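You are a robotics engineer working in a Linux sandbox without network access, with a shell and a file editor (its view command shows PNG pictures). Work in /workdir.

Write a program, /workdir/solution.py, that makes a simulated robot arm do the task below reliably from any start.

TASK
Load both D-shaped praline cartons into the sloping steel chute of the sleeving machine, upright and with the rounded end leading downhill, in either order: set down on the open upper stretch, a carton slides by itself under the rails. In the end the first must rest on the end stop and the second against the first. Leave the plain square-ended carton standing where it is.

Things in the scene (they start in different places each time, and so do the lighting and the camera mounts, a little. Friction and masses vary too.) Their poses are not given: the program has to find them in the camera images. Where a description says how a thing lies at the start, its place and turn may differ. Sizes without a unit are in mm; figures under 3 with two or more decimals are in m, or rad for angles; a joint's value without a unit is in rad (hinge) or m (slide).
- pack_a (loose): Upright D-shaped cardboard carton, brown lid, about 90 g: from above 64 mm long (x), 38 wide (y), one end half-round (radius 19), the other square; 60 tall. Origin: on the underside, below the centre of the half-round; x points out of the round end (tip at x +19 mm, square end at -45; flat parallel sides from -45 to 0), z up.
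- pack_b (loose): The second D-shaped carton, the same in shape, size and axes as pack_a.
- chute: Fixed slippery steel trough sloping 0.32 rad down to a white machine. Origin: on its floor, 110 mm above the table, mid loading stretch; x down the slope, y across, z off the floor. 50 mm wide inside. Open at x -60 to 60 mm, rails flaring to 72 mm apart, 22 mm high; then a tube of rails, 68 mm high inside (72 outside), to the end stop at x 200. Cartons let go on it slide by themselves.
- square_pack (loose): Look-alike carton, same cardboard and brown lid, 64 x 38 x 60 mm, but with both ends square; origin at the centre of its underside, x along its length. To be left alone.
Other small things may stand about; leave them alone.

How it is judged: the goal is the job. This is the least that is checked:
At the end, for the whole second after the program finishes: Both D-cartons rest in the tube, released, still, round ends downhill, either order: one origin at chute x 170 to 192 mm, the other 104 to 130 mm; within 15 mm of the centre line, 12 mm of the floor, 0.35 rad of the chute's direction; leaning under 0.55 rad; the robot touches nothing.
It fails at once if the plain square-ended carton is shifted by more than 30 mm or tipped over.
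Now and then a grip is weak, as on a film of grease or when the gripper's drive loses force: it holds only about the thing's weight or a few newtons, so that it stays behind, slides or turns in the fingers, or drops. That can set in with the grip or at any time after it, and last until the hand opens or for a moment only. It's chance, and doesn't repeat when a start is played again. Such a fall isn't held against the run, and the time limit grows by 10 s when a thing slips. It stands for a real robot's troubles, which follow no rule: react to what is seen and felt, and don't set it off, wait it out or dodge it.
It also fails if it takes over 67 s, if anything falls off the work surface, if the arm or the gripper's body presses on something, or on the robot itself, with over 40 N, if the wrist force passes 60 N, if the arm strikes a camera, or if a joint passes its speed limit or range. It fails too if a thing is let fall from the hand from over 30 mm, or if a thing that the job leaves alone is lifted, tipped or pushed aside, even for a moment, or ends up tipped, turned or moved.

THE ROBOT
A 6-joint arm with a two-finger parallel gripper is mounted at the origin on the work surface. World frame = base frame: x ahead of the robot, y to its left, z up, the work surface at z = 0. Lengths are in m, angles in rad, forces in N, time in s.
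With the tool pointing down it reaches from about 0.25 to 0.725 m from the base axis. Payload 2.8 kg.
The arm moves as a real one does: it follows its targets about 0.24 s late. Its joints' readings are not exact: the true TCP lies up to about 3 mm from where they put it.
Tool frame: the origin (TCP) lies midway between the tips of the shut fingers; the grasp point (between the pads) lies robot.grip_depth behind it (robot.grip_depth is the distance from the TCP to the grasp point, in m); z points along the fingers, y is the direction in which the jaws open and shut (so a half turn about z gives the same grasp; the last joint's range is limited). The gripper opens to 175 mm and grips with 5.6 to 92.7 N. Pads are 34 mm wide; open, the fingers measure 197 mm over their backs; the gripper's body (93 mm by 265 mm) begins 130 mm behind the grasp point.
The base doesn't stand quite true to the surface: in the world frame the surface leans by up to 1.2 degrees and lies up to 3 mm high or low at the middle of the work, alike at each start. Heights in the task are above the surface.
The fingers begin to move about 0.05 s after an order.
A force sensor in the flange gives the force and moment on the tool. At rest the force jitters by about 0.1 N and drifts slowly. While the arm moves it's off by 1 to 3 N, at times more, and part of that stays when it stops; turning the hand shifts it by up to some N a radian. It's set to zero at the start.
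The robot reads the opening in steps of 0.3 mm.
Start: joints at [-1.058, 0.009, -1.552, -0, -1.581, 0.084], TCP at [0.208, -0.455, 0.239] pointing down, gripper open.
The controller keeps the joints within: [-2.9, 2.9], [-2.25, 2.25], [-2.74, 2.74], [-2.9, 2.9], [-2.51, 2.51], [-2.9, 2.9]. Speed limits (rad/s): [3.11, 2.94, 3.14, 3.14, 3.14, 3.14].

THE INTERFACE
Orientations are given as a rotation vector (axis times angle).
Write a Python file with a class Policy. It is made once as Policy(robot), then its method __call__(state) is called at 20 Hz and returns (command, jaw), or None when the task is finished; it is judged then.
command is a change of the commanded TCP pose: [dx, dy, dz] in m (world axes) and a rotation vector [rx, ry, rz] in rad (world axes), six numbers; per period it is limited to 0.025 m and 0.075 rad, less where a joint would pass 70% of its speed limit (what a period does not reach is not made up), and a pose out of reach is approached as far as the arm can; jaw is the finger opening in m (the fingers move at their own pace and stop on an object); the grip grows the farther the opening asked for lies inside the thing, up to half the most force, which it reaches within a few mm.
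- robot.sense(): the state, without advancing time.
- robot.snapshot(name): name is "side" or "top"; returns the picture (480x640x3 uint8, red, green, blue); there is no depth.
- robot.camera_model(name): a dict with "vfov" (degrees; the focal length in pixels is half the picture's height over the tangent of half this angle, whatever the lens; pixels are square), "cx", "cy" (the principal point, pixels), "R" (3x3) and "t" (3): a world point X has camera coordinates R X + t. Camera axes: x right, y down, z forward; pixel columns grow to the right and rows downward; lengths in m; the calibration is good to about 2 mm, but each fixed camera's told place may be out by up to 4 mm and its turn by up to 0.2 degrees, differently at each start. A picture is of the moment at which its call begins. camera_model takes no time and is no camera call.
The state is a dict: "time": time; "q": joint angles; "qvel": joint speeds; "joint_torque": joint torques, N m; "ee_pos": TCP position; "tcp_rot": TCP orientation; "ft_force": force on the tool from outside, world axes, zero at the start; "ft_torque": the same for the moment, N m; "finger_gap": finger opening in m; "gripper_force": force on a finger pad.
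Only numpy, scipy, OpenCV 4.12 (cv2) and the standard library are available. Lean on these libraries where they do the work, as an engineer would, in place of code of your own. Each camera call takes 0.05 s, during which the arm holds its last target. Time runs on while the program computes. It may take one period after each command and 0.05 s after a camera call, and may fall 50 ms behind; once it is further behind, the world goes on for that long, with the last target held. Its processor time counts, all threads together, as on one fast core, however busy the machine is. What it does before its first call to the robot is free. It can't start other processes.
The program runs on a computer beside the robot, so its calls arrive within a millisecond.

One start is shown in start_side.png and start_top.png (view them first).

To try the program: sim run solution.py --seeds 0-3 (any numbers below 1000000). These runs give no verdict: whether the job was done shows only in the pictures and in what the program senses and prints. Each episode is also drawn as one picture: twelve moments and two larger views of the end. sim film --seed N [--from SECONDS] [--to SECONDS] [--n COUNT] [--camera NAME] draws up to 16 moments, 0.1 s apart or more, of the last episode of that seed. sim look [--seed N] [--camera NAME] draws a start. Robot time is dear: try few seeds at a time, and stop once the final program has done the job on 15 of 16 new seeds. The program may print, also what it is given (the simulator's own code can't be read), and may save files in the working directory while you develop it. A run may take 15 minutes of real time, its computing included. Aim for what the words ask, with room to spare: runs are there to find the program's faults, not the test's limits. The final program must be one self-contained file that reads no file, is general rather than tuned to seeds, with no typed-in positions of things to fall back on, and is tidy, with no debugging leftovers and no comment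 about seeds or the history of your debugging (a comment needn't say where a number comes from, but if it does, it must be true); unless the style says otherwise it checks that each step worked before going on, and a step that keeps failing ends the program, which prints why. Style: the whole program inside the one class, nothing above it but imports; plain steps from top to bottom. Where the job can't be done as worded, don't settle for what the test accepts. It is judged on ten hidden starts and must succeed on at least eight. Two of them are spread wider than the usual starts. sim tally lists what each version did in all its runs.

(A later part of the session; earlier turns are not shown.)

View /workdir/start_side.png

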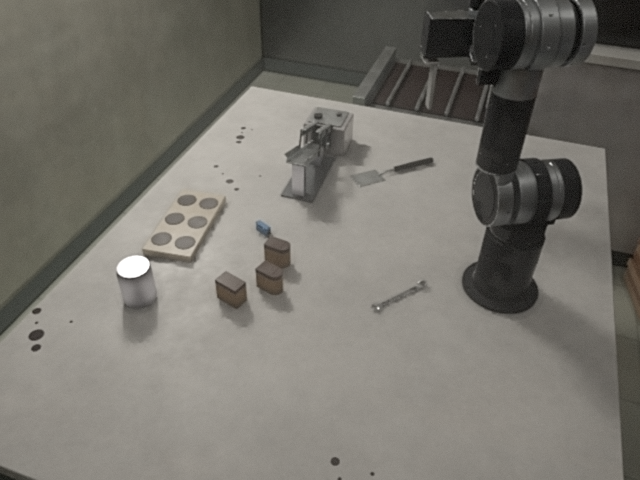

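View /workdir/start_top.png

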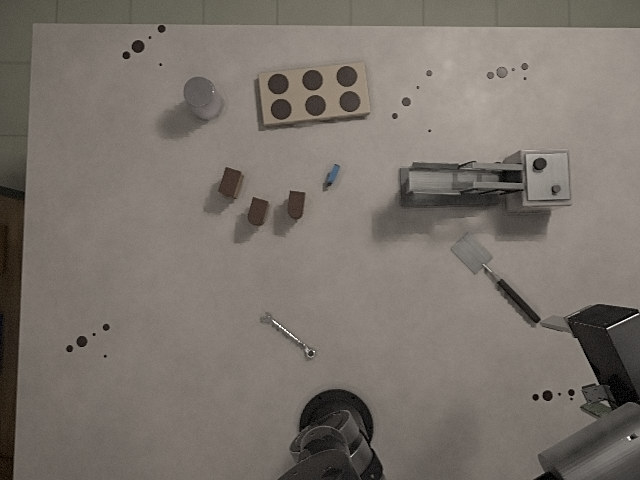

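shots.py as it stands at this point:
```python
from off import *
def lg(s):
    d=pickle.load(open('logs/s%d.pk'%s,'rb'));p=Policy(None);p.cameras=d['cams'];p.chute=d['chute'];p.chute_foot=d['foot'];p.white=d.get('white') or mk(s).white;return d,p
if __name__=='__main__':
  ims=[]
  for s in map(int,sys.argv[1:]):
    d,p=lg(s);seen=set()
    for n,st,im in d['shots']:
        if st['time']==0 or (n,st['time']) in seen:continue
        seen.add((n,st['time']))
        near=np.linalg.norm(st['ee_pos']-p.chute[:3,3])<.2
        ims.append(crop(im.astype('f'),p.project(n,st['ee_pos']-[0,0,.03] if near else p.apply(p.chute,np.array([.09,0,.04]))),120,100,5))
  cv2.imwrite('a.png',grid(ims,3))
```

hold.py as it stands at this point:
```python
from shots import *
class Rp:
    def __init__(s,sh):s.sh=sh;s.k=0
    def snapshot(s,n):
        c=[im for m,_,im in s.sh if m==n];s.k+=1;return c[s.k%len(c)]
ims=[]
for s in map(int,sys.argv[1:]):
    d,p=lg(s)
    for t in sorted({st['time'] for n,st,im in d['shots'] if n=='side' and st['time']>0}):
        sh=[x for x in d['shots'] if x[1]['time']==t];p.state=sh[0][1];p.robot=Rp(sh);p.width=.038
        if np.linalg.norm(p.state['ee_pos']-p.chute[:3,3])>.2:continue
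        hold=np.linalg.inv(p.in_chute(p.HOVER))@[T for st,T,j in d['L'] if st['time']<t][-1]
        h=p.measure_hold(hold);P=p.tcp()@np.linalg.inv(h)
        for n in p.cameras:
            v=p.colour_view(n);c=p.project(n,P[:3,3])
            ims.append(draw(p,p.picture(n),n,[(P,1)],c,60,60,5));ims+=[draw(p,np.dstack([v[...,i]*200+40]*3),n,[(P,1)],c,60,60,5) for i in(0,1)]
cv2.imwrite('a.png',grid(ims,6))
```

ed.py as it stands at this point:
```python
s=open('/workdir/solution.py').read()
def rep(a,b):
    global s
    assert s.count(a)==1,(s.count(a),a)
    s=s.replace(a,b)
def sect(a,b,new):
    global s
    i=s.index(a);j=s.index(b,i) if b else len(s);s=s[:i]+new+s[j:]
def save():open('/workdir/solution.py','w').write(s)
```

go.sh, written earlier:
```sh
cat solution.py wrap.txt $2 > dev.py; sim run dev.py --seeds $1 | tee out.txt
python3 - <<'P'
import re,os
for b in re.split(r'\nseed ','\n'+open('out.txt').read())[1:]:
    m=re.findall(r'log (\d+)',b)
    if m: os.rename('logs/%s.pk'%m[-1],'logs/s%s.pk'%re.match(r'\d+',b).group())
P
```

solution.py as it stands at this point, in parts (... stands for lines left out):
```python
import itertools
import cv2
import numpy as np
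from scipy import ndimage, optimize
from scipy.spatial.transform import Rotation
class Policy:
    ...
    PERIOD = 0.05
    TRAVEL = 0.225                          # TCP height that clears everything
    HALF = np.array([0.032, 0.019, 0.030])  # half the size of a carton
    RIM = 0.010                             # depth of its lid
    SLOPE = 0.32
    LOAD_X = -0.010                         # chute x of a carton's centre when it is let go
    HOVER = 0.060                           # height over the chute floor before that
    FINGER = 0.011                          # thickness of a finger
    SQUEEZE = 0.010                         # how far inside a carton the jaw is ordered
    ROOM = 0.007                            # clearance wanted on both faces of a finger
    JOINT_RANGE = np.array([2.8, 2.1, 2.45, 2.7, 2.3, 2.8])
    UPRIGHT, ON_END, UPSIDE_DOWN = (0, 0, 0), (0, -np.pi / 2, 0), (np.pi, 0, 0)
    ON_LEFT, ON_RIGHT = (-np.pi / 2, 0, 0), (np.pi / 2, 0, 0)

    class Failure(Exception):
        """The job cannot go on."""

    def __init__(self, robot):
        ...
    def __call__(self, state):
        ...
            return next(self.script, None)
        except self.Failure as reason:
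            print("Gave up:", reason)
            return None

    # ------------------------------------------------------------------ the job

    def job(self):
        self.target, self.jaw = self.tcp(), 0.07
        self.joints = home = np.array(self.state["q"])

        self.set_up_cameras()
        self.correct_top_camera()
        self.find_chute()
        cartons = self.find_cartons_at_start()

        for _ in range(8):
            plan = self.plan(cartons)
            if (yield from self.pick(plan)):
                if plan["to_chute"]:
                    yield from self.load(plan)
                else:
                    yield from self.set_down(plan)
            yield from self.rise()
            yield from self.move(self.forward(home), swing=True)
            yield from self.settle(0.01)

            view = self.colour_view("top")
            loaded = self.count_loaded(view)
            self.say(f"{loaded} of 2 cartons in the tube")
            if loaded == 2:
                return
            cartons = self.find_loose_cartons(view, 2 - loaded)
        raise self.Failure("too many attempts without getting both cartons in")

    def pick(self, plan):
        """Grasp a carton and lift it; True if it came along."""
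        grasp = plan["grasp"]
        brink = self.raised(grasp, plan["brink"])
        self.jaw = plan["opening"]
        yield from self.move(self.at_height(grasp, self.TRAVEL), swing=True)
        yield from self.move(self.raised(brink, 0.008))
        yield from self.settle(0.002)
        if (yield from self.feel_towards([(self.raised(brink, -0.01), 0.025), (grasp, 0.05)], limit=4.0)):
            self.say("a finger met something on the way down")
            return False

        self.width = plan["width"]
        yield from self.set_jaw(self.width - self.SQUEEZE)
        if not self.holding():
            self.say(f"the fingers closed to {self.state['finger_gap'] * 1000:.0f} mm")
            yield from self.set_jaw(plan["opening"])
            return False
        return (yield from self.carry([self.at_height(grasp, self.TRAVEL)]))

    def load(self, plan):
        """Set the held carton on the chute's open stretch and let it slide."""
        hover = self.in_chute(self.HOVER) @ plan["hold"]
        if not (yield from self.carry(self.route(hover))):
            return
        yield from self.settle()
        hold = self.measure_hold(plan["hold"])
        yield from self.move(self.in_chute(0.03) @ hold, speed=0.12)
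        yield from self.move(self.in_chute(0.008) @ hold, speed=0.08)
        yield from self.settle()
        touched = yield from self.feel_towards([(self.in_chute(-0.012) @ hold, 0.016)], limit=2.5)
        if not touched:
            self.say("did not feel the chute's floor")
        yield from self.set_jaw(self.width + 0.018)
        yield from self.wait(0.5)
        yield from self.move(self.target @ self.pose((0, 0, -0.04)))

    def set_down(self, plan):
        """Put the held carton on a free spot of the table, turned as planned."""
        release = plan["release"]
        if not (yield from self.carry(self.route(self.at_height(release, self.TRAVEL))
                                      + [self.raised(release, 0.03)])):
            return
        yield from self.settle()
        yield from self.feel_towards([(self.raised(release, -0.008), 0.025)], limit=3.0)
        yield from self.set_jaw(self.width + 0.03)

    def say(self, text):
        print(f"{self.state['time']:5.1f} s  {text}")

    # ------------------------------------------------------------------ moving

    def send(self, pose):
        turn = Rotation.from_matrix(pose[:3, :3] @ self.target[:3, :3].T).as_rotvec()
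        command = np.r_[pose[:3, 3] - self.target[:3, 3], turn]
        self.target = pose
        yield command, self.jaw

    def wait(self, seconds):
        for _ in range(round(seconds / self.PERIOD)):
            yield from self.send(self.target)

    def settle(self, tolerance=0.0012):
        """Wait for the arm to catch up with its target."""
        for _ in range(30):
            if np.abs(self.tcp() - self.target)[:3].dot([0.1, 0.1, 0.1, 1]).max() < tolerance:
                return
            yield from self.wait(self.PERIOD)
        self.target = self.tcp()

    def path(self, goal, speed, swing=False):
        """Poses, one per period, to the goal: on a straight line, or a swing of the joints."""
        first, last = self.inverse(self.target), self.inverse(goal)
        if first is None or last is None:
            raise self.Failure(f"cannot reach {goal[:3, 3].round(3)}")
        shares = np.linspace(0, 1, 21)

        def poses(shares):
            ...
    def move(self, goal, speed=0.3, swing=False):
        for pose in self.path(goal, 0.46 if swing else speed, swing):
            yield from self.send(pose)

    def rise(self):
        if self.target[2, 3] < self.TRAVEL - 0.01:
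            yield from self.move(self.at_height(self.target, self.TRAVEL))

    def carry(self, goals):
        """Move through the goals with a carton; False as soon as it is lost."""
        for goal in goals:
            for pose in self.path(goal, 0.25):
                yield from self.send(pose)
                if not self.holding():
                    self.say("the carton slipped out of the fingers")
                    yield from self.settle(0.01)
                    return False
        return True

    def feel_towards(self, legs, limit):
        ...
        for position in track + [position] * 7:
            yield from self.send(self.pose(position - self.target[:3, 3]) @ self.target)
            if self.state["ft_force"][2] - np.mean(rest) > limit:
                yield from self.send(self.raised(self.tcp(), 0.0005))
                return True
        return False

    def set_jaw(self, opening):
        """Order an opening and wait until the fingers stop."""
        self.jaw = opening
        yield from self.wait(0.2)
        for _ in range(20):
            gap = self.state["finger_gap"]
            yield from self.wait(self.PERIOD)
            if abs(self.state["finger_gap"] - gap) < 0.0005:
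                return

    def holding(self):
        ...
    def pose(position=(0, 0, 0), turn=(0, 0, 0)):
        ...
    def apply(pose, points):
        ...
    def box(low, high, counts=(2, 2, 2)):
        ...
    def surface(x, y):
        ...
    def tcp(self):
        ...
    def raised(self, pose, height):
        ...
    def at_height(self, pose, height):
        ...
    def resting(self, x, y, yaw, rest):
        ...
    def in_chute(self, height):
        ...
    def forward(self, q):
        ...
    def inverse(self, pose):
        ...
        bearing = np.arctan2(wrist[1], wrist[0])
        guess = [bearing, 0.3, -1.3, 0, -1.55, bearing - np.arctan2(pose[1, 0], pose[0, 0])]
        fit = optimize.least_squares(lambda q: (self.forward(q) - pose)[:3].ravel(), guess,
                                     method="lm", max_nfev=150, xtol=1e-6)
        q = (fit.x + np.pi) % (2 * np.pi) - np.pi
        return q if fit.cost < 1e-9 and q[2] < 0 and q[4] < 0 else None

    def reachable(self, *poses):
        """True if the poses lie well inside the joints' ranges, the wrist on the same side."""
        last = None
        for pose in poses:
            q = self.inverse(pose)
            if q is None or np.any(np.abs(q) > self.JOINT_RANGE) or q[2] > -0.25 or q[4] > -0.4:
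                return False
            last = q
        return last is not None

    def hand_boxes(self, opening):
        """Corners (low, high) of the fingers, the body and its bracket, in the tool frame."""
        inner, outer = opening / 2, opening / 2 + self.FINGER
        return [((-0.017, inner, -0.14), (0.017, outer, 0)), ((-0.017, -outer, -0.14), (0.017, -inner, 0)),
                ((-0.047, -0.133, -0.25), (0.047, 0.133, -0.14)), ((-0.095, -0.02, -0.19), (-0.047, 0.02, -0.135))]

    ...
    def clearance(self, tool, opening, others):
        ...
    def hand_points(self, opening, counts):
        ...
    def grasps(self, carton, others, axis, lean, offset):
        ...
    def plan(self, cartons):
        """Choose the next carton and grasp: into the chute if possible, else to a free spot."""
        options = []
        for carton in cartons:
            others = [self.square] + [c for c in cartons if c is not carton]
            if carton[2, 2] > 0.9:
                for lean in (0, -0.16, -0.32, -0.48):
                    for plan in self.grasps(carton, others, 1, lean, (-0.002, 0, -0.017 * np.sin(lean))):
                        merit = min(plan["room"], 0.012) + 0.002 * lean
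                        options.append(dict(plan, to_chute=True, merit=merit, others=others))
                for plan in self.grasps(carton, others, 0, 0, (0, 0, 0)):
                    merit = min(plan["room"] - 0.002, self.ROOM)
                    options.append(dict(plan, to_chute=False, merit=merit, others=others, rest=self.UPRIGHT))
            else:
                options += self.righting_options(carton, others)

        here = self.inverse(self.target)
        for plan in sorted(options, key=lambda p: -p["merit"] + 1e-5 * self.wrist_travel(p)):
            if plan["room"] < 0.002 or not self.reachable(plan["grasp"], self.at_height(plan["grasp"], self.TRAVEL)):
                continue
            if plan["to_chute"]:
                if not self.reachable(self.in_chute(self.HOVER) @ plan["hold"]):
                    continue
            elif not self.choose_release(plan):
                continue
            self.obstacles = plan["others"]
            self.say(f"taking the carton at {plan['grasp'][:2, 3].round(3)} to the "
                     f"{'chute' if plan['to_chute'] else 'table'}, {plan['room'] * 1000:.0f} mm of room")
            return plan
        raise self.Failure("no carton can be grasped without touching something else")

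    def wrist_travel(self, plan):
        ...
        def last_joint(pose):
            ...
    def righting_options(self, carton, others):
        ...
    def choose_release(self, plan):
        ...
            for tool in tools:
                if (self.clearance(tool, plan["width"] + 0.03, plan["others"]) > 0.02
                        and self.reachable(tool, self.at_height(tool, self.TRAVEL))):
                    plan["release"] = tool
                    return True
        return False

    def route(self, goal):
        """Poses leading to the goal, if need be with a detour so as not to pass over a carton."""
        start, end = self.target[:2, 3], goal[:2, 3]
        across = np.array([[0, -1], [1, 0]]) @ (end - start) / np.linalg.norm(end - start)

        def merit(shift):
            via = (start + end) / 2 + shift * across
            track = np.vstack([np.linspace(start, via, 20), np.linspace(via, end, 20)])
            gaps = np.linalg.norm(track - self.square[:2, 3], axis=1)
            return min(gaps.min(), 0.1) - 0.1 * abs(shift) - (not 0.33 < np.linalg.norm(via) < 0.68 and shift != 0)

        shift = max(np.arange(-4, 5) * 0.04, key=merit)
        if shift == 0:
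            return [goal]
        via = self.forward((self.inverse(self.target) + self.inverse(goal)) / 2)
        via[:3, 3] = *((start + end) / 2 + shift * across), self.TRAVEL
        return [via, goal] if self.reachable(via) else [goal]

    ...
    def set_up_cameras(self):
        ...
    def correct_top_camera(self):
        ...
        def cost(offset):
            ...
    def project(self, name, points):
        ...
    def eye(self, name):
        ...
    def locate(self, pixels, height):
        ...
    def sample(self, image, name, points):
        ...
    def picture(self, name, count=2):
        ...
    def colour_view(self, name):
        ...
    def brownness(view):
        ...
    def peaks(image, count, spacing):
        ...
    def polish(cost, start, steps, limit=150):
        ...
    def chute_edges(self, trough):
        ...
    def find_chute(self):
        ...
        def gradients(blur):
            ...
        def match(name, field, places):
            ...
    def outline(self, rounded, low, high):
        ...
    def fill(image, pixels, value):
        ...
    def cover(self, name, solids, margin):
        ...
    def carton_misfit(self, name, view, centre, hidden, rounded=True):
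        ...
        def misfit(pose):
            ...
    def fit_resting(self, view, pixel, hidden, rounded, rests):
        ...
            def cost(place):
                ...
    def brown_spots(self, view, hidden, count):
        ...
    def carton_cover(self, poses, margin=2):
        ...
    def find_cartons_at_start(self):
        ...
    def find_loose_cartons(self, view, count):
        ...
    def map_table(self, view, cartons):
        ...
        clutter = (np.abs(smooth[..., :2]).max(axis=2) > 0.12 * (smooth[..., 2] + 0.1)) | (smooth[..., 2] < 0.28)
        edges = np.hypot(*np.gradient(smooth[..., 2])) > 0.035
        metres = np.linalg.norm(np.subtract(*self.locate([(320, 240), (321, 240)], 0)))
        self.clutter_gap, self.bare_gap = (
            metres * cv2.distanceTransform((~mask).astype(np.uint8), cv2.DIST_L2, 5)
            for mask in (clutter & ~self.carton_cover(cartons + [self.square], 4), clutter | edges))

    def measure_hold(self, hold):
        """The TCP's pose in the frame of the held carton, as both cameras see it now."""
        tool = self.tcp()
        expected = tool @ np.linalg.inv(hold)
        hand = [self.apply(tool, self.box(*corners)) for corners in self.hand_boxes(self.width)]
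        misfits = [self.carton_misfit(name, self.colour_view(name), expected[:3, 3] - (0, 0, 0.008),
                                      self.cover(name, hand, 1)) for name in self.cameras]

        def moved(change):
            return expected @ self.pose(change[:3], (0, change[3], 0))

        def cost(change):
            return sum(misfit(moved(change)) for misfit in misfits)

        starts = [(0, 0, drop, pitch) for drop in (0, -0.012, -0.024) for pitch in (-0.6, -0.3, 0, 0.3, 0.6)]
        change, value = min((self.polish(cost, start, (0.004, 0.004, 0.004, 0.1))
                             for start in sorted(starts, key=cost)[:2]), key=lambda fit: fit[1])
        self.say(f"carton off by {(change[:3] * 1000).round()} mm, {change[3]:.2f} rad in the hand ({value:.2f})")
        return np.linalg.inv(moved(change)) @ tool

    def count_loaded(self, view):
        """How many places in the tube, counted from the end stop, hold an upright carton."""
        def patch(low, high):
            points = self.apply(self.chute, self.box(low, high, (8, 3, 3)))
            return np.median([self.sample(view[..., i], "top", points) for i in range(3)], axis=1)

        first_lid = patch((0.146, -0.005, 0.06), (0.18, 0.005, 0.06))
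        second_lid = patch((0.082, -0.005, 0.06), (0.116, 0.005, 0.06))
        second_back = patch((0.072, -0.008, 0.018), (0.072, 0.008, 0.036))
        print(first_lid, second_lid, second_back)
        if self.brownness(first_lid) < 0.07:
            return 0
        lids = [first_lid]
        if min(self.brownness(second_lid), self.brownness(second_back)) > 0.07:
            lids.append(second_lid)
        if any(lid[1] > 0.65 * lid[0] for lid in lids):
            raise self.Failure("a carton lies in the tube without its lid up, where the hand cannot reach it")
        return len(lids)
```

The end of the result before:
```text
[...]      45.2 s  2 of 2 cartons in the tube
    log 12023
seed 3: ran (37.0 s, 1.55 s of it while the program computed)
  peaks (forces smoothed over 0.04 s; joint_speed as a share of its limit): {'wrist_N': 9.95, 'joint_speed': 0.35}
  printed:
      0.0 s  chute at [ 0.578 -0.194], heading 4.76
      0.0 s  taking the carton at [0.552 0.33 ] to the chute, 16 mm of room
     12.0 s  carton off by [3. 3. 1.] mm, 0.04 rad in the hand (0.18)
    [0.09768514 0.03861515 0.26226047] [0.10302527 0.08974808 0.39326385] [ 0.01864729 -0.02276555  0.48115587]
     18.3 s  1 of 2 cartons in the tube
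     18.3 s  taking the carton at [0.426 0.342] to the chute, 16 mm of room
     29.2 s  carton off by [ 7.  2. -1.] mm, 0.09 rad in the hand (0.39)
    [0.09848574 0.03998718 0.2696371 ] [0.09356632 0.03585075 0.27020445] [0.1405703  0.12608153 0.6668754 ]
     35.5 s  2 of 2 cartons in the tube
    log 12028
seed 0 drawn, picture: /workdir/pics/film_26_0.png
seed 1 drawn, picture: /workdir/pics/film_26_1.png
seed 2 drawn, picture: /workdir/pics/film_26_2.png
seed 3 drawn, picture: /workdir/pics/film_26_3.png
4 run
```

```bash
cd /workdir; cat > tr.py <<'E'
from shots import *
d,p=lg(int(sys.argv[1]))
for st,T,j in d['L'][::int(sys.argv[4]) if len(sys.argv)>4 else 1]:
    if float(sys.argv[2])<st['time']<float(sys.argv[3]): print('%.2f'%st['time'],st['ee_pos']*1e3,'%.1f'%(T[2,3]*1e3),st['ft_force'],'%.1f %.1f'%(st['finger_gap']*1e3,st['gripper_force']))
E
python3 tr.py 1 23.3 25; echo; python3 tr.py 2 7 8.8; python3 hold.py 0 2 3
```

View /workdir/pics/film_26_1.png

View /workdir/a.png

```text
23.33 [444.4  60.3  33.5] 27.0 [-8.1  8.1  0.4] 69.9 0.0
23.38 [444.3  60.3  31.5] 27.0 [-7.5  7.9  0.3] 69.9 0.0
23.43 [444.2  60.3  30.1] 27.0 [-7.5  8.2  0. ] 69.9 0.0
23.48 [444.2  60.3  29.2] 27.0 [-7.5  7.8  0.2] 69.9 0.0
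23.53 [444.4  60.3  28.6] 27.0 [-7.5  7.9  0.1] 69.9 0.0
23.58 [444.5  60.3  28.3] 27.0 [-7.9  8.2  0.3] 69.9 0.0
23.63 [444.6  60.4  28. ] 27.0 [-7.7  7.8  0.1] 69.9 0.0
23.68 [444.6  60.4  27.9] 27.0 [-7.6  8.2  0. ] 64.6 0.0
23.73 [444.7  60.4  27.7] 27.0 [-7.5  8.   0. ] 54.5 0.0
23.78 [444.6  60.4  27.6] 27.0 [-7.3  8.1  0.3] 42.5 0.0
23.83 [444.7  60.4  27.6] 27.0 [-7.6  7.9  3.1] 37.8 46.3
23.88 [444.7  60.4  27.6] 28.7 [-7.7  8.3  3.1] 37.8 46.3
23.93 [444.7  60.4  27.6] 32.3 [-7.8  8.2  2.9] 37.8 46.3
23.98 [444.7  60.4  27.6] 37.6 [-7.8  8.4  3. ] 37.8 46.3
24.03 [444.7  60.4  27.6] 44.6 [-7.3  7.8  1. ] 37.8 19.5
24.08 [444.5  60.3  27.6] 53.5 [-6.   8.2 -0.5] 38.1 3.9
24.13 [443.1  60.   28.4] 64.1 [-7.9  8.2 -1.2] 38.1 2.6
24.18 [442.   59.8  31.4] 76.5 [-8.   7.8 -1.4] 38.1 2.5
24.23 [442.   59.8  36.8] 88.8 [-8.2  7.8 -1.9] 38.1 2.5
24.28 [442.6  59.9  44.1] 101.2 [-7.   7.  -1.5] 38.1 2.5
24.33 [443.4  60.1  52.8] 113.6 [-7.   5.9 -1.1] 37.8 2.4
24.38 [444.1  60.3  62.5] 126.0 [-7.6  7.4 -1.5] 34.0 0.0
24.43 [444.5  60.4  72.9] 126.0 [-7.5  7.1 -1. ] 30.2 0.0
24.48 [444.9  60.5  83.9] 126.0 [-6.2  8.  -0.5] 28.7 0.0
24.53 [445.5  60.6  94.6] 126.0 [-7.1  8.1 -0.2] 28.4 0.0
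24.58 [446.1  60.7 103.8] 126.0 [-7.5  8.1  0.9] 28.0 0.0
24.63 [446.3  60.8 110.7] 126.0 [-7.8  8.1  0.3] 28.0 0.0
24.68 [446.   60.7 115.4] 126.0 [-7.2  8.3  0.9] 28.0 0.0
24.73 [445.5  60.6 118.6] 128.0 [-6.8  8.3  0.3] 28.0 0.0
24.78 [445.   60.5 120.6] 132.0 [-7.2  8.4 -0.6] 28.0 0.0
24.83 [444.5  60.4 122.1] 138.1 [-7.5  8.1 -0.7] 28.0 0.0
24.88 [444.2  60.3 123.6] 146.2 [-7.3  7.6 -0.8] 28.0 0.0
24.93 [443.9  60.2 125.8] 156.3 [-7.2  8.1 -1.4] 28.0 0.0
24.98 [443.7  60.2 129. ] 168.4 [-7.2  7.5 -2.1] 28.0 0.0

7.04 [472.   98.3  35.4] 26.6 [-3.4  1.9  0.2] 69.9 0.0
7.09 [471.9  98.3  33.1] 26.6 [-3.5  1.7  0. ] 69.9 0.0
7.14 [471.8  98.2  31.2] 26.6 [-2.5  1.9  0.4] 69.9 0.0
7.19 [471.7  98.2  29.8] 26.6 [-3.3  1.7  0.2] 69.9 0.0
7.24 [471.8  98.2  28.9] 26.6 [-3.6  1.5  0.3] 69.9 0.0
7.29 [471.9  98.3  28.3] 26.6 [-3.9  1.5  0.5] 69.9 0.0
7.34 [472.   98.3  27.9] 26.6 [-4.3  1.9 -0. ] 69.9 0.0
7.39 [472.1  98.3  27.7] 26.6 [-3.9  2.   0.3] 69.9 0.0
7.44 [472.1  98.3  27.5] 26.6 [-3.6  1.7  0.4] 64.6 0.0
7.49 [472.1  98.3  27.4] 26.6 [-3.7  1.9  0.4] 54.5 0.0
7.54 [472.2  98.3  27.3] 26.6 [-3.7  1.9  0. ] 42.5 0.0
7.59 [472.2  98.3  27.3] 26.6 [-4.2  2.1  2.8] 37.8 46.3
7.64 [472.2  98.3  27.3] 28.4 [-3.8  2.   2.8] 37.8 46.3
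7.69 [472.2  98.3  27.3] 32.0 [-4.4  2.   3.1] 37.8 46.3
7.74 [472.2  98.3  27.2] 37.3 [-4.3  2.   2.8] 37.8 46.3
7.79 [472.2  98.3  27.2] 44.3 [-4.5  1.7  1.9] 37.8 14.7
7.84 [472.   98.3  27.2] 53.2 [-3.   1.8 -0.7] 38.1 6.3
7.89 [470.7  97.9  28. ] 63.8 [-3.8  1.  -2.1] 38.1 5.7
7.94 [469.5  97.5  30.9] 76.2 [-4.3  1.3 -2.7] 38.1 5.6
7.99 [469.5  97.6  36.2] 88.6 [-4.7  2.2 -2.2] 38.1 5.6
8.04 [470.1  97.7  43.6] 101.0 [-4.1  2.6 -1.9] 37.8 5.6
8.09 [470.9  98.   52.5] 113.4 [-3.9  2.   0. ] 37.8 5.6
8.14 [471.6  98.2  62.3] 125.8 [-3.5  1.7 -0.2] 33.7 0.0
8.19 [472.1  98.3  72.8] 125.8 [-2.5  1.2 -0.4] 29.9 0.0
8.24 [472.4  98.4  83.7] 125.8 [-3.6  2.2 -0.8] 28.7 0.0
8.29 [473.   98.6  94.5] 125.8 [-4.3  2.3  0.6] 28.4 0.0
8.34 [473.6  98.8 103.7] 125.8 [-3.5  2.   1.8] 28.0 0.0
8.39 [473.8  98.9 110.7] 125.8 [-2.5  1.8  0.7] 28.0 0.0
8.44 [473.5  98.8 115.4] 125.8 [-2.5  0.8  0.7] 28.0 0.0
8.49 [473.   98.6 118.5] 127.8 [-2.8  0.9  0.1] 28.0 0.0
8.54 [472.5  98.5 120.5] 131.9 [-3.1  1.9 -0.1] 28.0 0.0
8.59 [472.   98.3 121.9] 138.0 [-3.1  1.5 -1.3] 28.0 0.0
8.64 [471.7  98.2 123.5] 146.1 [-2.9  0.9 -0.9] 28.0 0.0
8.69 [471.4  98.1 125.6] 156.2 [-3.4  1.3 -1.5] 28.0 0.0
8.74 [471.2  98.1 128.8] 168.3 [-2.6  1.8 -2.3] 28.0 0.0
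8.79 [471.2  98.1 133.4] 182.5 [-3.2  1.3 -0.8] 28.0 0.0
 11.9 s  carton off by [ 8.  2. -2.] mm, 0.01 rad in the hand (0.14)
 28.5 s  carton off by [ 9.  0. -4.] mm, 0.10 rad in the hand (0.38)
 21.8 s  carton off by [ 2.  0. -1.] mm, 0.00 rad in the hand (0.21)
 38.5 s  carton off by [10. -0. -5.] mm, 0.03 rad in the hand (0.42)
 12.0 s  carton off by [3. 3. 1.] mm, 0.04 rad in the hand (0.18)
 29.2 s  carton off by [ 7.  2. -1.] mm, 0.09 rad in the hand (0.39)
```

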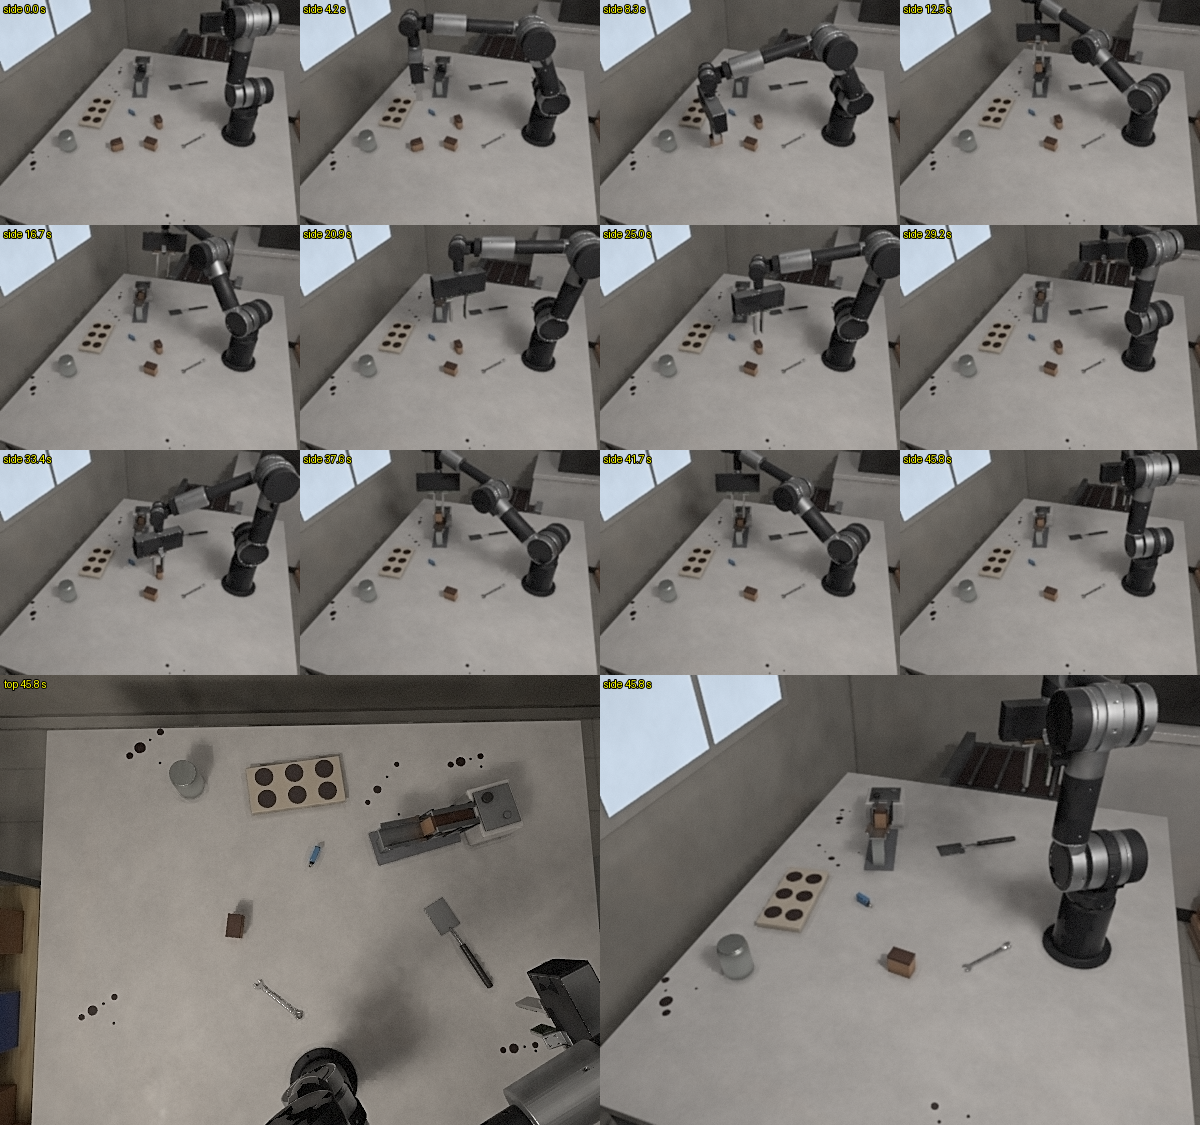

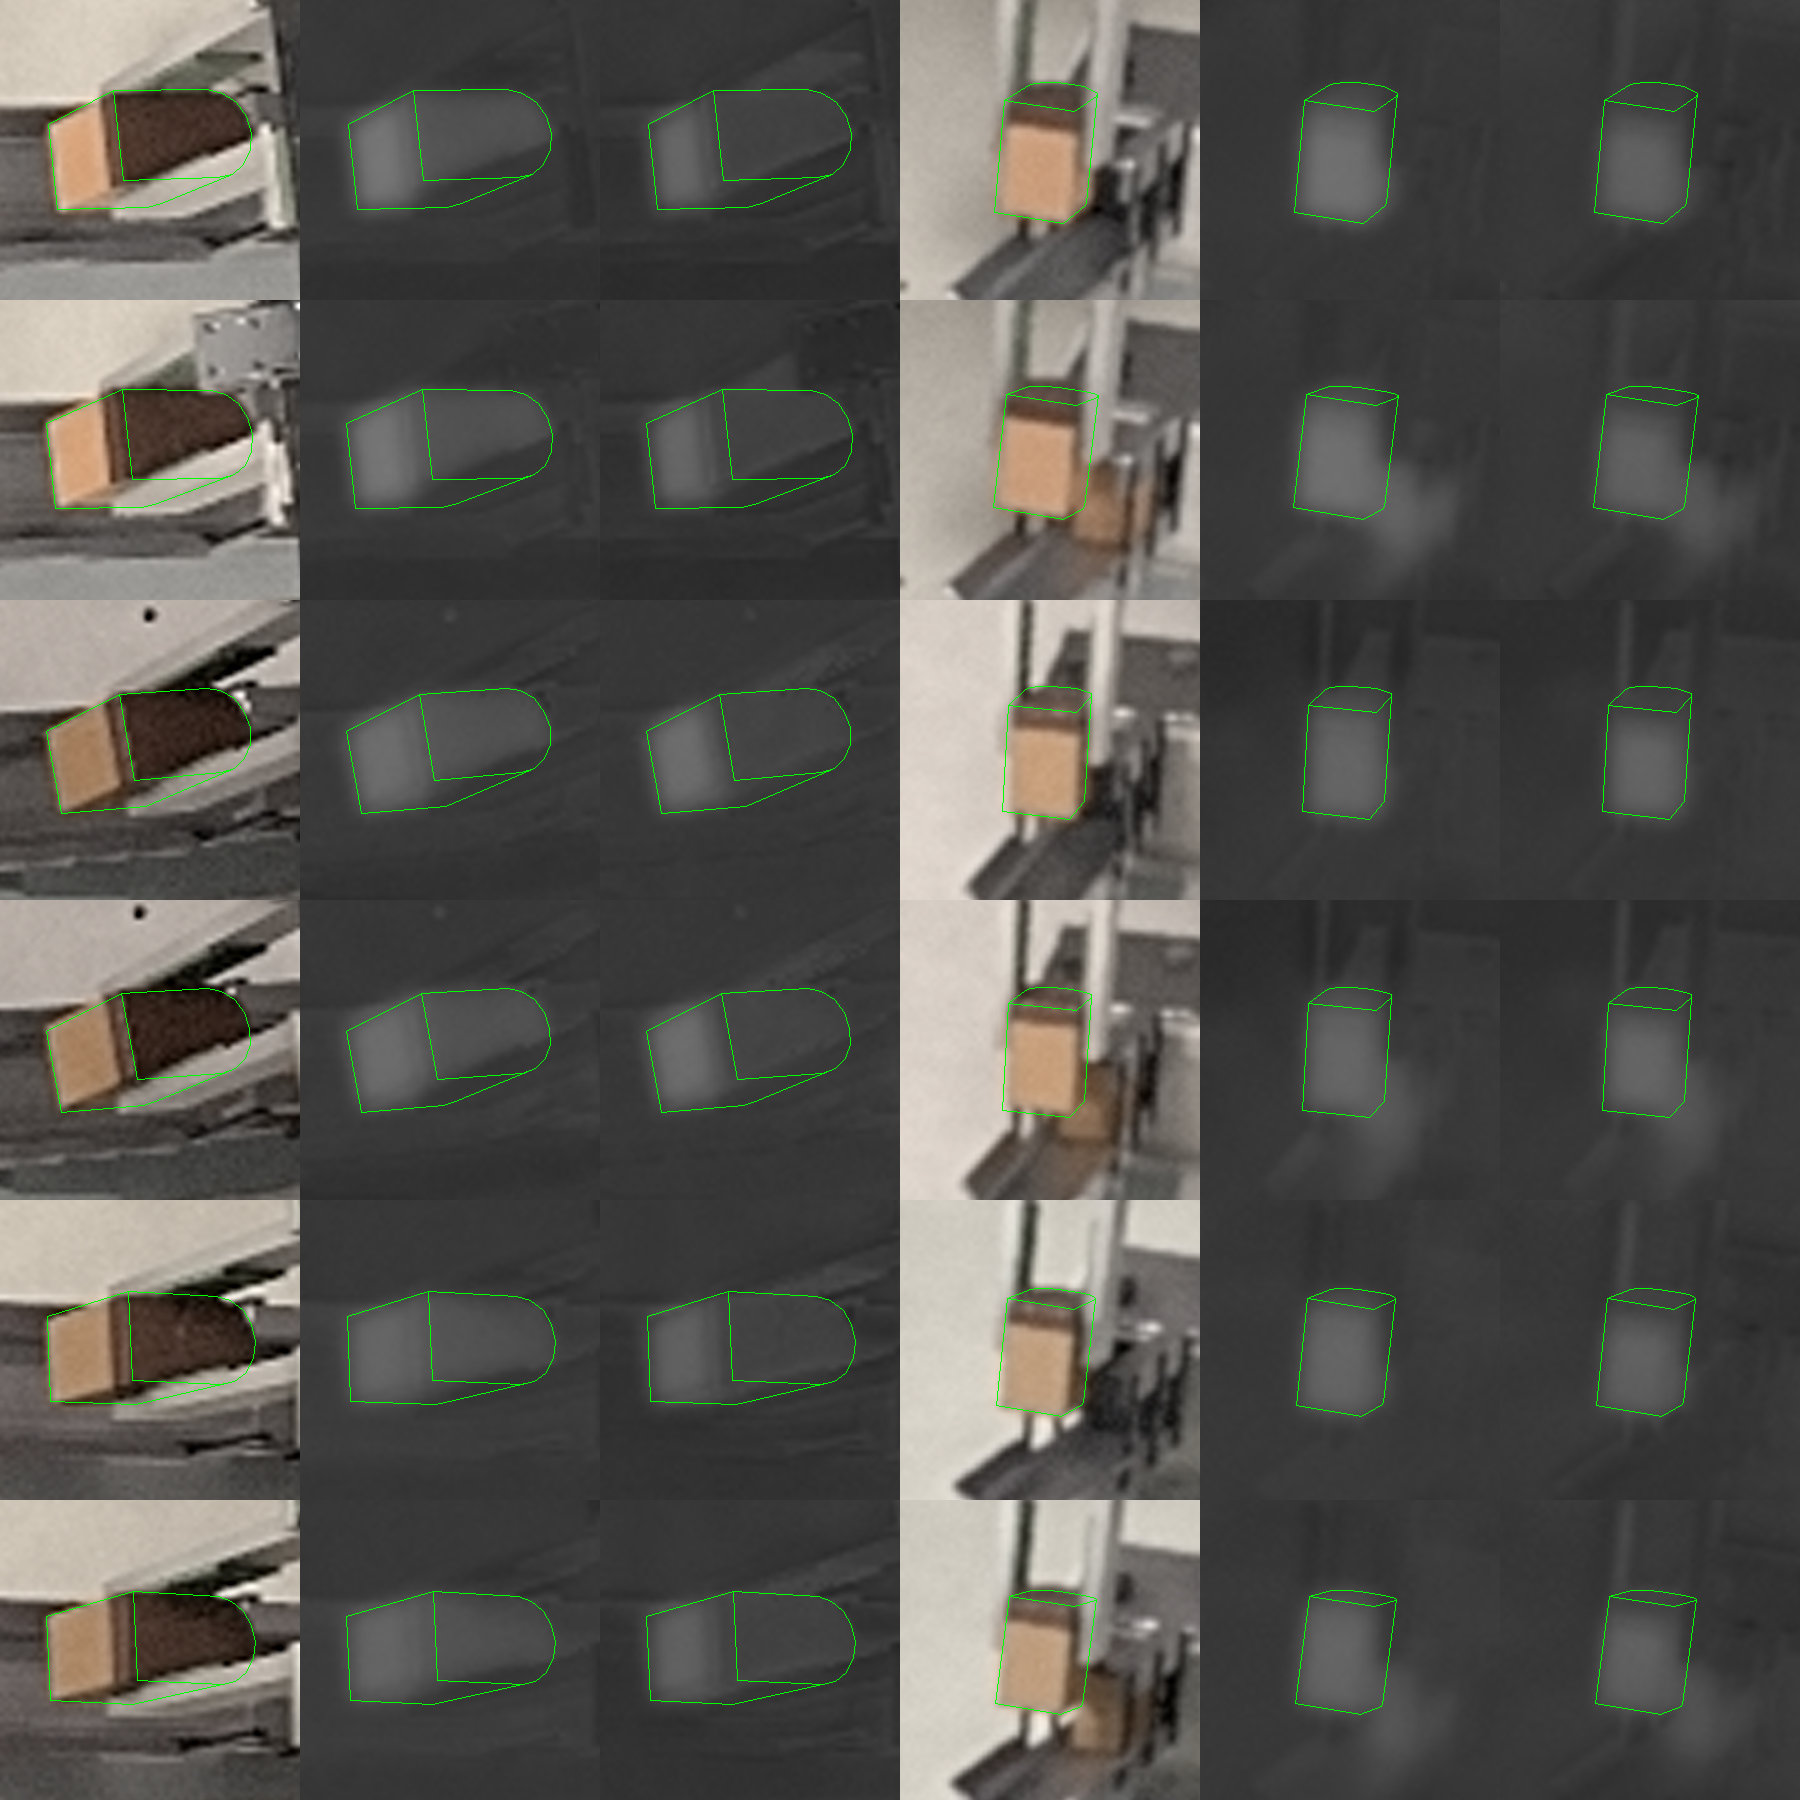

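```bash
cd /workdir; python3 - <<'E'
from ed import *
sect("    def job(self):","    def say(self",'''    def job(self):
        self.target, self.jaw, self.loaded = self.tcp(), 0.07, 0
        home = self.target

        self.set_up_cameras()
        self.correct_top_camera()
        self.find_chute()
        cartons = self.find_cartons_at_start()

        for _ in range(8):
            plan = self.plan(cartons)
            if (yield from self.pick(plan)):
                if plan["to_chute"]:
                    yield from self.load(plan)
                else:
                    yield from self.shift(plan, plan["release"])

            yield from self.rise()
            yield from self.move(home, swing=True)
            yield from self.settle(0.02)
            view = self.colour_view("top")
            self.loaded = self.count_loaded(view)
            self.say(f"{self.loaded} of 2 cartons in the tube")
            if self.loaded == 2:
                return
            cartons = self.find_loose_cartons(view, 2 - self.loaded)
        raise self.Failure("too many attempts without getting both cartons in")

    def pick(self, plan):
        """Grasp a carton and lift it; True if it came along in a firm grip."""
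        grasp, self.width, self.jaw = plan["grasp"], plan["width"], plan["opening"]
        brink = self.raised(grasp, plan["brink"])
        yield from self.move(self.at_height(grasp, self.TRAVEL), swing=True)
        yield from self.move(self.raised(brink, 0.008))
        yield from self.settle(0.002)
        if (yield from self.feel_towards([(self.raised(brink, -0.01), 0.03), (grasp, 0.05)])):
            self.say("a finger met something on the way down")
            return False

        for _ in range(3):
            yield from self.set_jaw(self.width - self.SQUEEZE)
            if not self.holding():
                self.say(f"the fingers closed to {self.state['finger_gap'] * 1000:.0f} mm")
                yield from self.set_jaw(plan["opening"])
                return False
            outcome = yield from self.carry([self.at_height(grasp, self.TRAVEL)], lambda: True)
            if outcome != "weak":
                return outcome == "arrived"
            if not (yield from self.set_down(grasp, plan["opening"])):
                return False
            if (yield from self.feel_towards([(grasp, 0.04)])):
                return False
        return False

    def load(self, plan):
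        """Set the held carton on the chute's open stretch and let it slide."""
        hover = self.in_chute(self.HOVER) @ plan["hold"]
        outcome = yield from self.carry(self.route(hover), lambda: self.spot_below(plan) is not None)
        if outcome == "weak":
            yield from self.set_down(self.spot_below(plan), self.width + 0.02)
        if outcome != "arrived":
            return

        yield from self.settle(0.002)
        hold = self.measure_hold(plan["hold"])
        if hold is None:
            self.say("the carton sits badly in the hand")
            yield from self.rise()
            yield from self.shift(plan, plan["grasp"])
            return

        # Touch the floor, but keep the fingertips above the rails.
        tips = self.apply(hold, self.box((-0.017, 0, 0), (0.017, 0, 0)))[:, 2].min() + self.HALF[2]
        lowest = max(-0.008, 0.025 - tips)
        legs = [(self.in_chute(height) @ hold, speed) for height, speed in ((lowest + 0.018, 0.05), (lowest, 0.016))]
        if (yield from self.carry([self.in_chute(self.HOVER - 0.015) @ hold], speed=0.06)) != "arrived":
            return
        touched = yield from self.feel_towards(legs, loaded=True)
        self.say(f"letting go, floor {'felt' if touched else 'not felt'}")
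        yield from self.set_jaw(self.width + 0.018)
        yield from self.wait(0.3)

    def shift(self, plan, release):
        """Take the held carton to a place on the table."""
        if (yield from self.carry(self.route(self.at_height(release, self.TRAVEL)))) == "arrived":
            yield from self.set_down(release, min(plan["opening"], self.width + 0.03))

    def set_down(self, release, opening):
        """Lower the held carton, which may have slid, and let go; False if it was lost on the way."""
        if self.target[2, 3] > release[2, 3] + 0.035:
            if (yield from self.carry([self.raised(release, 0.035)])) != "arrived":
                return False
        yield from self.settle(0.004)
        yield from self.feel_towards([(self.raised(release, 0.008), 0.045), (self.raised(release, -0.004), 0.02)],
                                     loaded=True)
        kept = self.holding()
        yield from self.set_jaw(opening)
        return kept

''')
sect("    def carry(self","    def set_jaw",'''    def carry(self, goals, may_stop=lambda: False, speed=0.25):
        """Move through the goals with a carton: "arrived", "lost", or "weak" where it may stop."""
        for goal in goals:
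            for pose in self.path(goal, speed):
                yield from self.send(pose)
                if not self.holding():
                    self.say("the carton slipped out of the fingers")
                    return "lost"
                if self.state["gripper_force"] < self.FIRM and may_stop():
                    self.say("the grip is weak, setting the carton down")
                    return "weak"
        return "arrived"

    def feel_towards(self, legs, loaded=False):
        """Creep along (goal, speed) legs; True if something pushed back and stopped the hand."""
        rest, track, position = [], [], self.target[:3, 3]
        for _ in range(2):
            yield from self.wait(self.PERIOD)
            rest.append(self.state["ft_force"][2])
        for goal, speed in legs:
            steps = int(np.linalg.norm(goal[:3, 3] - position) / (speed * self.PERIOD)) + 1
            track += list(np.linspace(position, goal[:3, 3], steps + 1)[1:])
            position = goal[:3, 3]
        for position in track + [position] * 7:
            yield from self.send(self.pose(position - self.target[:3, 3]) @ self.target)
            if self.state["ft_force"][2] - np.mean(rest) > self.TOUCH:
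                yield from self.send(self.raised(self.tcp(), 0.0005))
                return True
            if loaded and not self.holding():
                self.say("the carton slipped out of the fingers")
                break
        return False

''')
rep("    JOINT_RANGE =","    FIRM, TOUCH = 20.0, 3.5                 # N: least pad force of a good grip; a contact\n    JOINT_RANGE =")
rep("        here = self.inverse(self.target)\n","")
rep('            self.obstacles = plan["others"]\n',"")
rep('''    def route(self, goal):''','''    def spot_below(self, plan):
        """TCP pose that stands the held carton on the table below the hand, if that is bare."""
        carton = self.target @ np.linalg.inv(plan["hold"])
        carton = self.resting(*carton[:2, 3], np.arctan2(carton[1, 0], carton[0, 0]), self.UPRIGHT)
        tool = carton @ plan["hold"]
        bare = self.sample(self.bare_gap, "top", carton[None, :3, 3] * (1, 1, 0))[0] > 0.045
        clear = bare and self.clearance(tool, self.width + 0.02, plan["others"]) > 0.02
        return tool if clear and self.reachable(tool) else None

    def route(self, goal):''')
sect("    def reachable","    def hand_boxes",'''    def reachable(self, *poses):
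        """True if the poses lie well inside the joints' ranges, with elbow and wrist bent."""
        return all(q is not None and np.all(np.abs(q) < self.JOINT_RANGE) and q[2] < -0.25 and q[4] < -0.4
                   for q in map(self.inverse, poses))

''')
sect("    def measure_hold","    def count_loaded",'''    def measure_hold(self, hold):
        """The TCP's pose in the frame of the held carton as both cameras see it; None if it is far off."""
        tool = self.tcp()
        expected = tool @ np.linalg.inv(hold)
        solids = [self.apply(tool, self.box(*corners)) for corners in self.hand_boxes(self.width)]
        if self.loaded:
            solids.append(self.apply(self.chute, self.box((0.11, -0.025, 0), (0.2, 0.025, 0.055))))
        misfits = [self.carton_misfit(name, self.colour_view(name), expected[:3, 3] - (0, 0, 0.008),
                                      self.cover(name, solids, 1)) for name in self.cameras]

        def moved(change):
            return expected @ self.pose(change[:3], (0, change[3], 0))

        def cost(change):
            return sum(misfit(moved(change)) for misfit in misfits) + 0.1 * abs(change[3])

        starts = [(0, 0, drop, pitch) for drop in (0, -0.012, -0.024) for pitch in (-0.6, -0.3, 0, 0.3, 0.6)]
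        change, value = min((self.polish(cost, start, (0.004, 0.004, 0.004, 0.1))
                             for start in sorted(starts, key=cost)[:2]), key=lambda fit: fit[1])
        self.say(f"carton off by {(change[:3] * 1000).round()} mm, {change[3]:.2f} rad in the hand ({value:.2f})")
        if value > 1.1 or abs(change[3]) > 0.7:
            return None
        for pitch in (change[3], 0):
            hold = np.linalg.inv(moved((*change[:3], pitch))) @ tool
            if self.inverse(self.in_chute(self.HOVER - 0.015) @ hold) is not None:
                return hold
        return None

''')
rep("        print(first_lid, second_lid, second_back)\n","")
save()
E
python3 - <<'E'
s=open('/workdir/wrap.txt').read()
s=s.replace("    def __call__(s,st):","""    def say(s,t):
        if t.startswith('letting'): t+=' tcp %s'%(s.apply(np.linalg.inv(s.chute),s.state['ee_pos'])*1e3).round(1)
        super().say(t)
    def __call__(s,st):
        if s.L and s.L[-1][0]['gripper_force']>30 and st['gripper_force']<30 and s.jaw<s.width: print('   DROP in force at %.2f'%st['time'],st['ee_pos'].round(3))""")
open('/workdir/wrap.txt','w').write(s)
E
bash go.sh 8-15 | grep -v drawn
```

```text
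seed 8: ran (35.08 s, 1.57 s of it while the program computed)
  peaks (forces smoothed over 0.04 s; joint_speed as a share of its limit): {'wrist_N': 15.89, 'joint_speed': 0.45}
  printed:
      0.0 s  chute at [ 0.532 -0.077], heading 4.91
      0.0 s  taking the carton at [0.394 0.277] to the chute, 16 mm of room
     11.6 s  carton off by [3. 1. 0.] mm, 0.00 rad in the hand (0.52)
     14.2 s  letting go, floor felt tcp [-15.3  -0.3  30.5]
     17.9 s  1 of 2 cartons in the tube
     17.9 s  taking the carton at [0.481 0.173] to the chute, 16 mm of room
     27.3 s  carton off by [8. 1. 0.] mm, -0.00 rad in the hand (0.97)
     30.0 s  letting go, floor felt tcp [-20.4  -1.1  30. ]
     33.7 s  2 of 2 cartons in the tube
    log 18834
seed 9: ran (34.06 s, 1.51 s of it while the program computed)
  peaks (forces smoothed over 0.04 s; joint_speed as a share of its limit): {'wrist_N': 10.55, 'joint_speed': 0.31}
  printed:
      0.0 s  chute at [ 0.602 -0.054], heading 4.88
      0.0 s  taking the carton at [0.369 0.322] to the chute, 16 mm of room
     11.4 s  carton off by [ 3.  3. -4.] mm, 0.00 rad in the hand (0.19)
     13.9 s  letting go, floor felt tcp [-15.   -3.   31.7]
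     17.6 s  1 of 2 cartons in the tube
     17.6 s  taking the carton at [0.532 0.228] to the chute, 12 mm of room
     27.1 s  carton off by [ 4.  3. -3.] mm, 0.01 rad in the hand (0.25)
     29.6 s  letting go, floor felt tcp [-15.6  -2.7  31.1]
     32.6 s  2 of 2 cartons in the tube
    log 18835
seed 10: ran (43.05 s, 1.55 s of it while the program computed)
  peaks (forces smoothed over 0.04 s; joint_speed as a share of its limit): {'wrist_N': 15.0, 'joint_speed': 0.37}
  printed:
      0.0 s  chute at [ 0.555 -0.122], heading 4.50
      0.0 s  taking the carton at [0.378 0.266] to the chute, 16 mm of room
       DROP in force at 8.79 [0.378 0.266 0.118]
      8.8 s  the grip is weak, setting the carton down
     17.0 s  carton off by [2. 1. 1.] mm, 0.00 rad in the hand (0.26)
     19.7 s  letting go, floor felt tcp [-13.8  -0.5  29.7]
     23.1 s  1 of 2 cartons in the tube
     23.1 s  taking the carton at [0.52  0.321] to the chute, 16 mm of room
       DROP in force at 29.38 [0.52  0.321 0.025]
     29.5 s  the grip is weak, setting the carton down
     36.0 s  carton off by [4. 0. 2.] mm, 0.01 rad in the hand (0.26)
     38.8 s  letting go, floor felt tcp [-16.1  -0.   29.3]
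     41.6 s  2 of 2 cartons in the tube
    log 18839
seed 11: ran (34.14 s, 1.49 s of it while the program computed)
  peaks (forces smoothed over 0.04 s; joint_speed as a share of its limit): {'wrist_N': 8.24, 'joint_speed': 0.55}
  printed:
      0.0 s  chute at [ 0.624 -0.219], heading 4.95
      0.0 s  taking the carton at [ 0.553 -0.002] to the chute, 16 mm of room
     10.7 s  carton off by [-1.  3.  0.] mm, -0.00 rad in the hand (0.23)
     13.3 s  letting go, floor felt tcp [-11.2  -3.1  30.8]
     17.1 s  1 of 2 cartons in the tube
     17.1 s  taking the carton at [0.49  0.145] to the chute, 16 mm of room
     26.4 s  carton off by [ 8.  4. -1.] mm, -0.00 rad in the hand (0.45)
     29.0 s  letting go, floor felt tcp [-19.6  -4.   31.3]
     32.7 s  2 of 2 cartons in the tube
    log 18836
seed 12: ran (33.32 s, 1.27 s of it while the program computed)
  peaks (forces smoothed over 0.04 s; joint_speed as a share of its limit): {'wrist_N': 12.95, 'joint_speed': 0.27}
  printed:
      0.0 s  chute at [ 0.584 -0.007], heading 4.96
      0.0 s  taking the carton at [0.485 0.385] to the chute, 16 mm of room
     11.2 s  carton off by [4. 1. 2.] mm, 0.00 rad in the hand (0.28)
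     13.8 s  letting go, floor felt tcp [-16.5  -0.7  30.7]
     16.8 s  1 of 2 cartons in the tube
     16.8 s  taking the carton at [0.61  0.255] to the chute, 16 mm of room
     26.1 s  carton off by [ 5.  1. -0.] mm, 0.00 rad in the hand (0.45)
     28.8 s  letting go, floor felt tcp [-17.   -0.6  30.2]
     31.9 s  2 of 2 cartons in the tube
    log 22984
seed 13: ran (34.36 s, 1.36 s of it while the program computed)
  peaks (forces smoothed over 0.04 s; joint_speed as a share of its limit): {'wrist_N': 16.77, 'joint_speed': 0.35}
  printed:
      0.0 s  chute at [0.614 0.003], heading 4.56
      0.0 s  taking the carton at [0.486 0.247] to the chute, 12 mm of room
     11.2 s  carton off by [ 1.  4. -1.] mm, -0.00 rad in the hand (0.15)
     13.7 s  letting go, floor felt tcp [-12.9  -3.3  31.6]
     16.9 s  1 of 2 cartons in the tube
     16.9 s  taking the carton at [0.373 0.316] to the chute, 16 mm of room
     27.3 s  carton off by [ 1.  4. -1.] mm, 0.00 rad in the hand (0.16)
     29.8 s  letting go, floor felt tcp [-13.1  -3.6  31.9]
     33.0 s  2 of 2 cartons in the tube
    log 23310
seed 14: ran (35.26 s, 1.26 s of it while the program computed)
  peaks (forces smoothed over 0.04 s; joint_speed as a share of its limit): {'wrist_N': 10.07, 'joint_speed': 0.28}
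  printed:
      0.0 s  chute at [ 0.514 -0.226], heading 4.93
      0.0 s  taking the carton at [0.485 0.42 ] to the chute, 16 mm of room
     12.8 s  carton off by [0. 2. 1.] mm, -0.00 rad in the hand (0.42)
     15.3 s  letting go, floor felt tcp [-12.2  -1.5  30.9]
     17.9 s  1 of 2 cartons in the tube
     17.9 s  taking the carton at [0.505 0.316] to the chute, 16 mm of room
     28.7 s  carton off by [-2.  2.  5.] mm, 0.00 rad in the hand (0.79)
     31.4 s  letting go, floor felt tcp [-9.7 -1.8 30.9]
     33.9 s  2 of 2 cartons in the tube
    log 23442
seed 15: ran (71.93 s, 1.97 s of it while the program computed)
  peaks (forces smoothed over 0.04 s; joint_speed as a share of its limit): {'wrist_N': 18.48, 'joint_speed': 0.3}
  printed:
      0.0 s  chute at [ 0.573 -0.027], heading 4.89
      0.0 s  taking the carton at [0.518 0.23 ] to the chute, 16 mm of room
     10.7 s  carton off by [1. 1. 2.] mm, 0.00 rad in the hand (0.17)
     13.3 s  letting go, floor felt tcp [-13.6  -0.9  30.7]
     17.0 s  1 of 2 cartons in the tube
     17.0 s  taking the carton at [0.549 0.114] to the chute, 12 mm of room
     26.1 s  carton off by [ 3. -0.  1.] mm, 0.00 rad in the hand (1.12)
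     26.1 s  the carton sits badly in the hand
     34.6 s  1 of 2 cartons in the tube
     34.6 s  taking the carton at [0.552 0.115] to the chute, 12 mm of room
     43.6 s  carton off by [ 4. -0.  1.] mm, 0.00 rad in the hand (1.12)
     43.6 s  the carton sits badly in the hand
     52.1 s  1 of 2 cartons in the tube
     52.1 s  taking the carton at [0.554 0.116] to the chute, 12 mm of room
       DROP in force at 58.67 [0.554 0.116 0.03 ]
     58.7 s  the grip is weak, setting the carton down
     64.0 s  carton off by [0. 1. 3.] mm, 0.00 rad in the hand (0.24)
    log 24610
     66.8 s  letting go, floor felt tcp [-12.1  -1.   32.2]
     70.5 s  2 of 2 cartons in the tube
    log 24610
8 run
```

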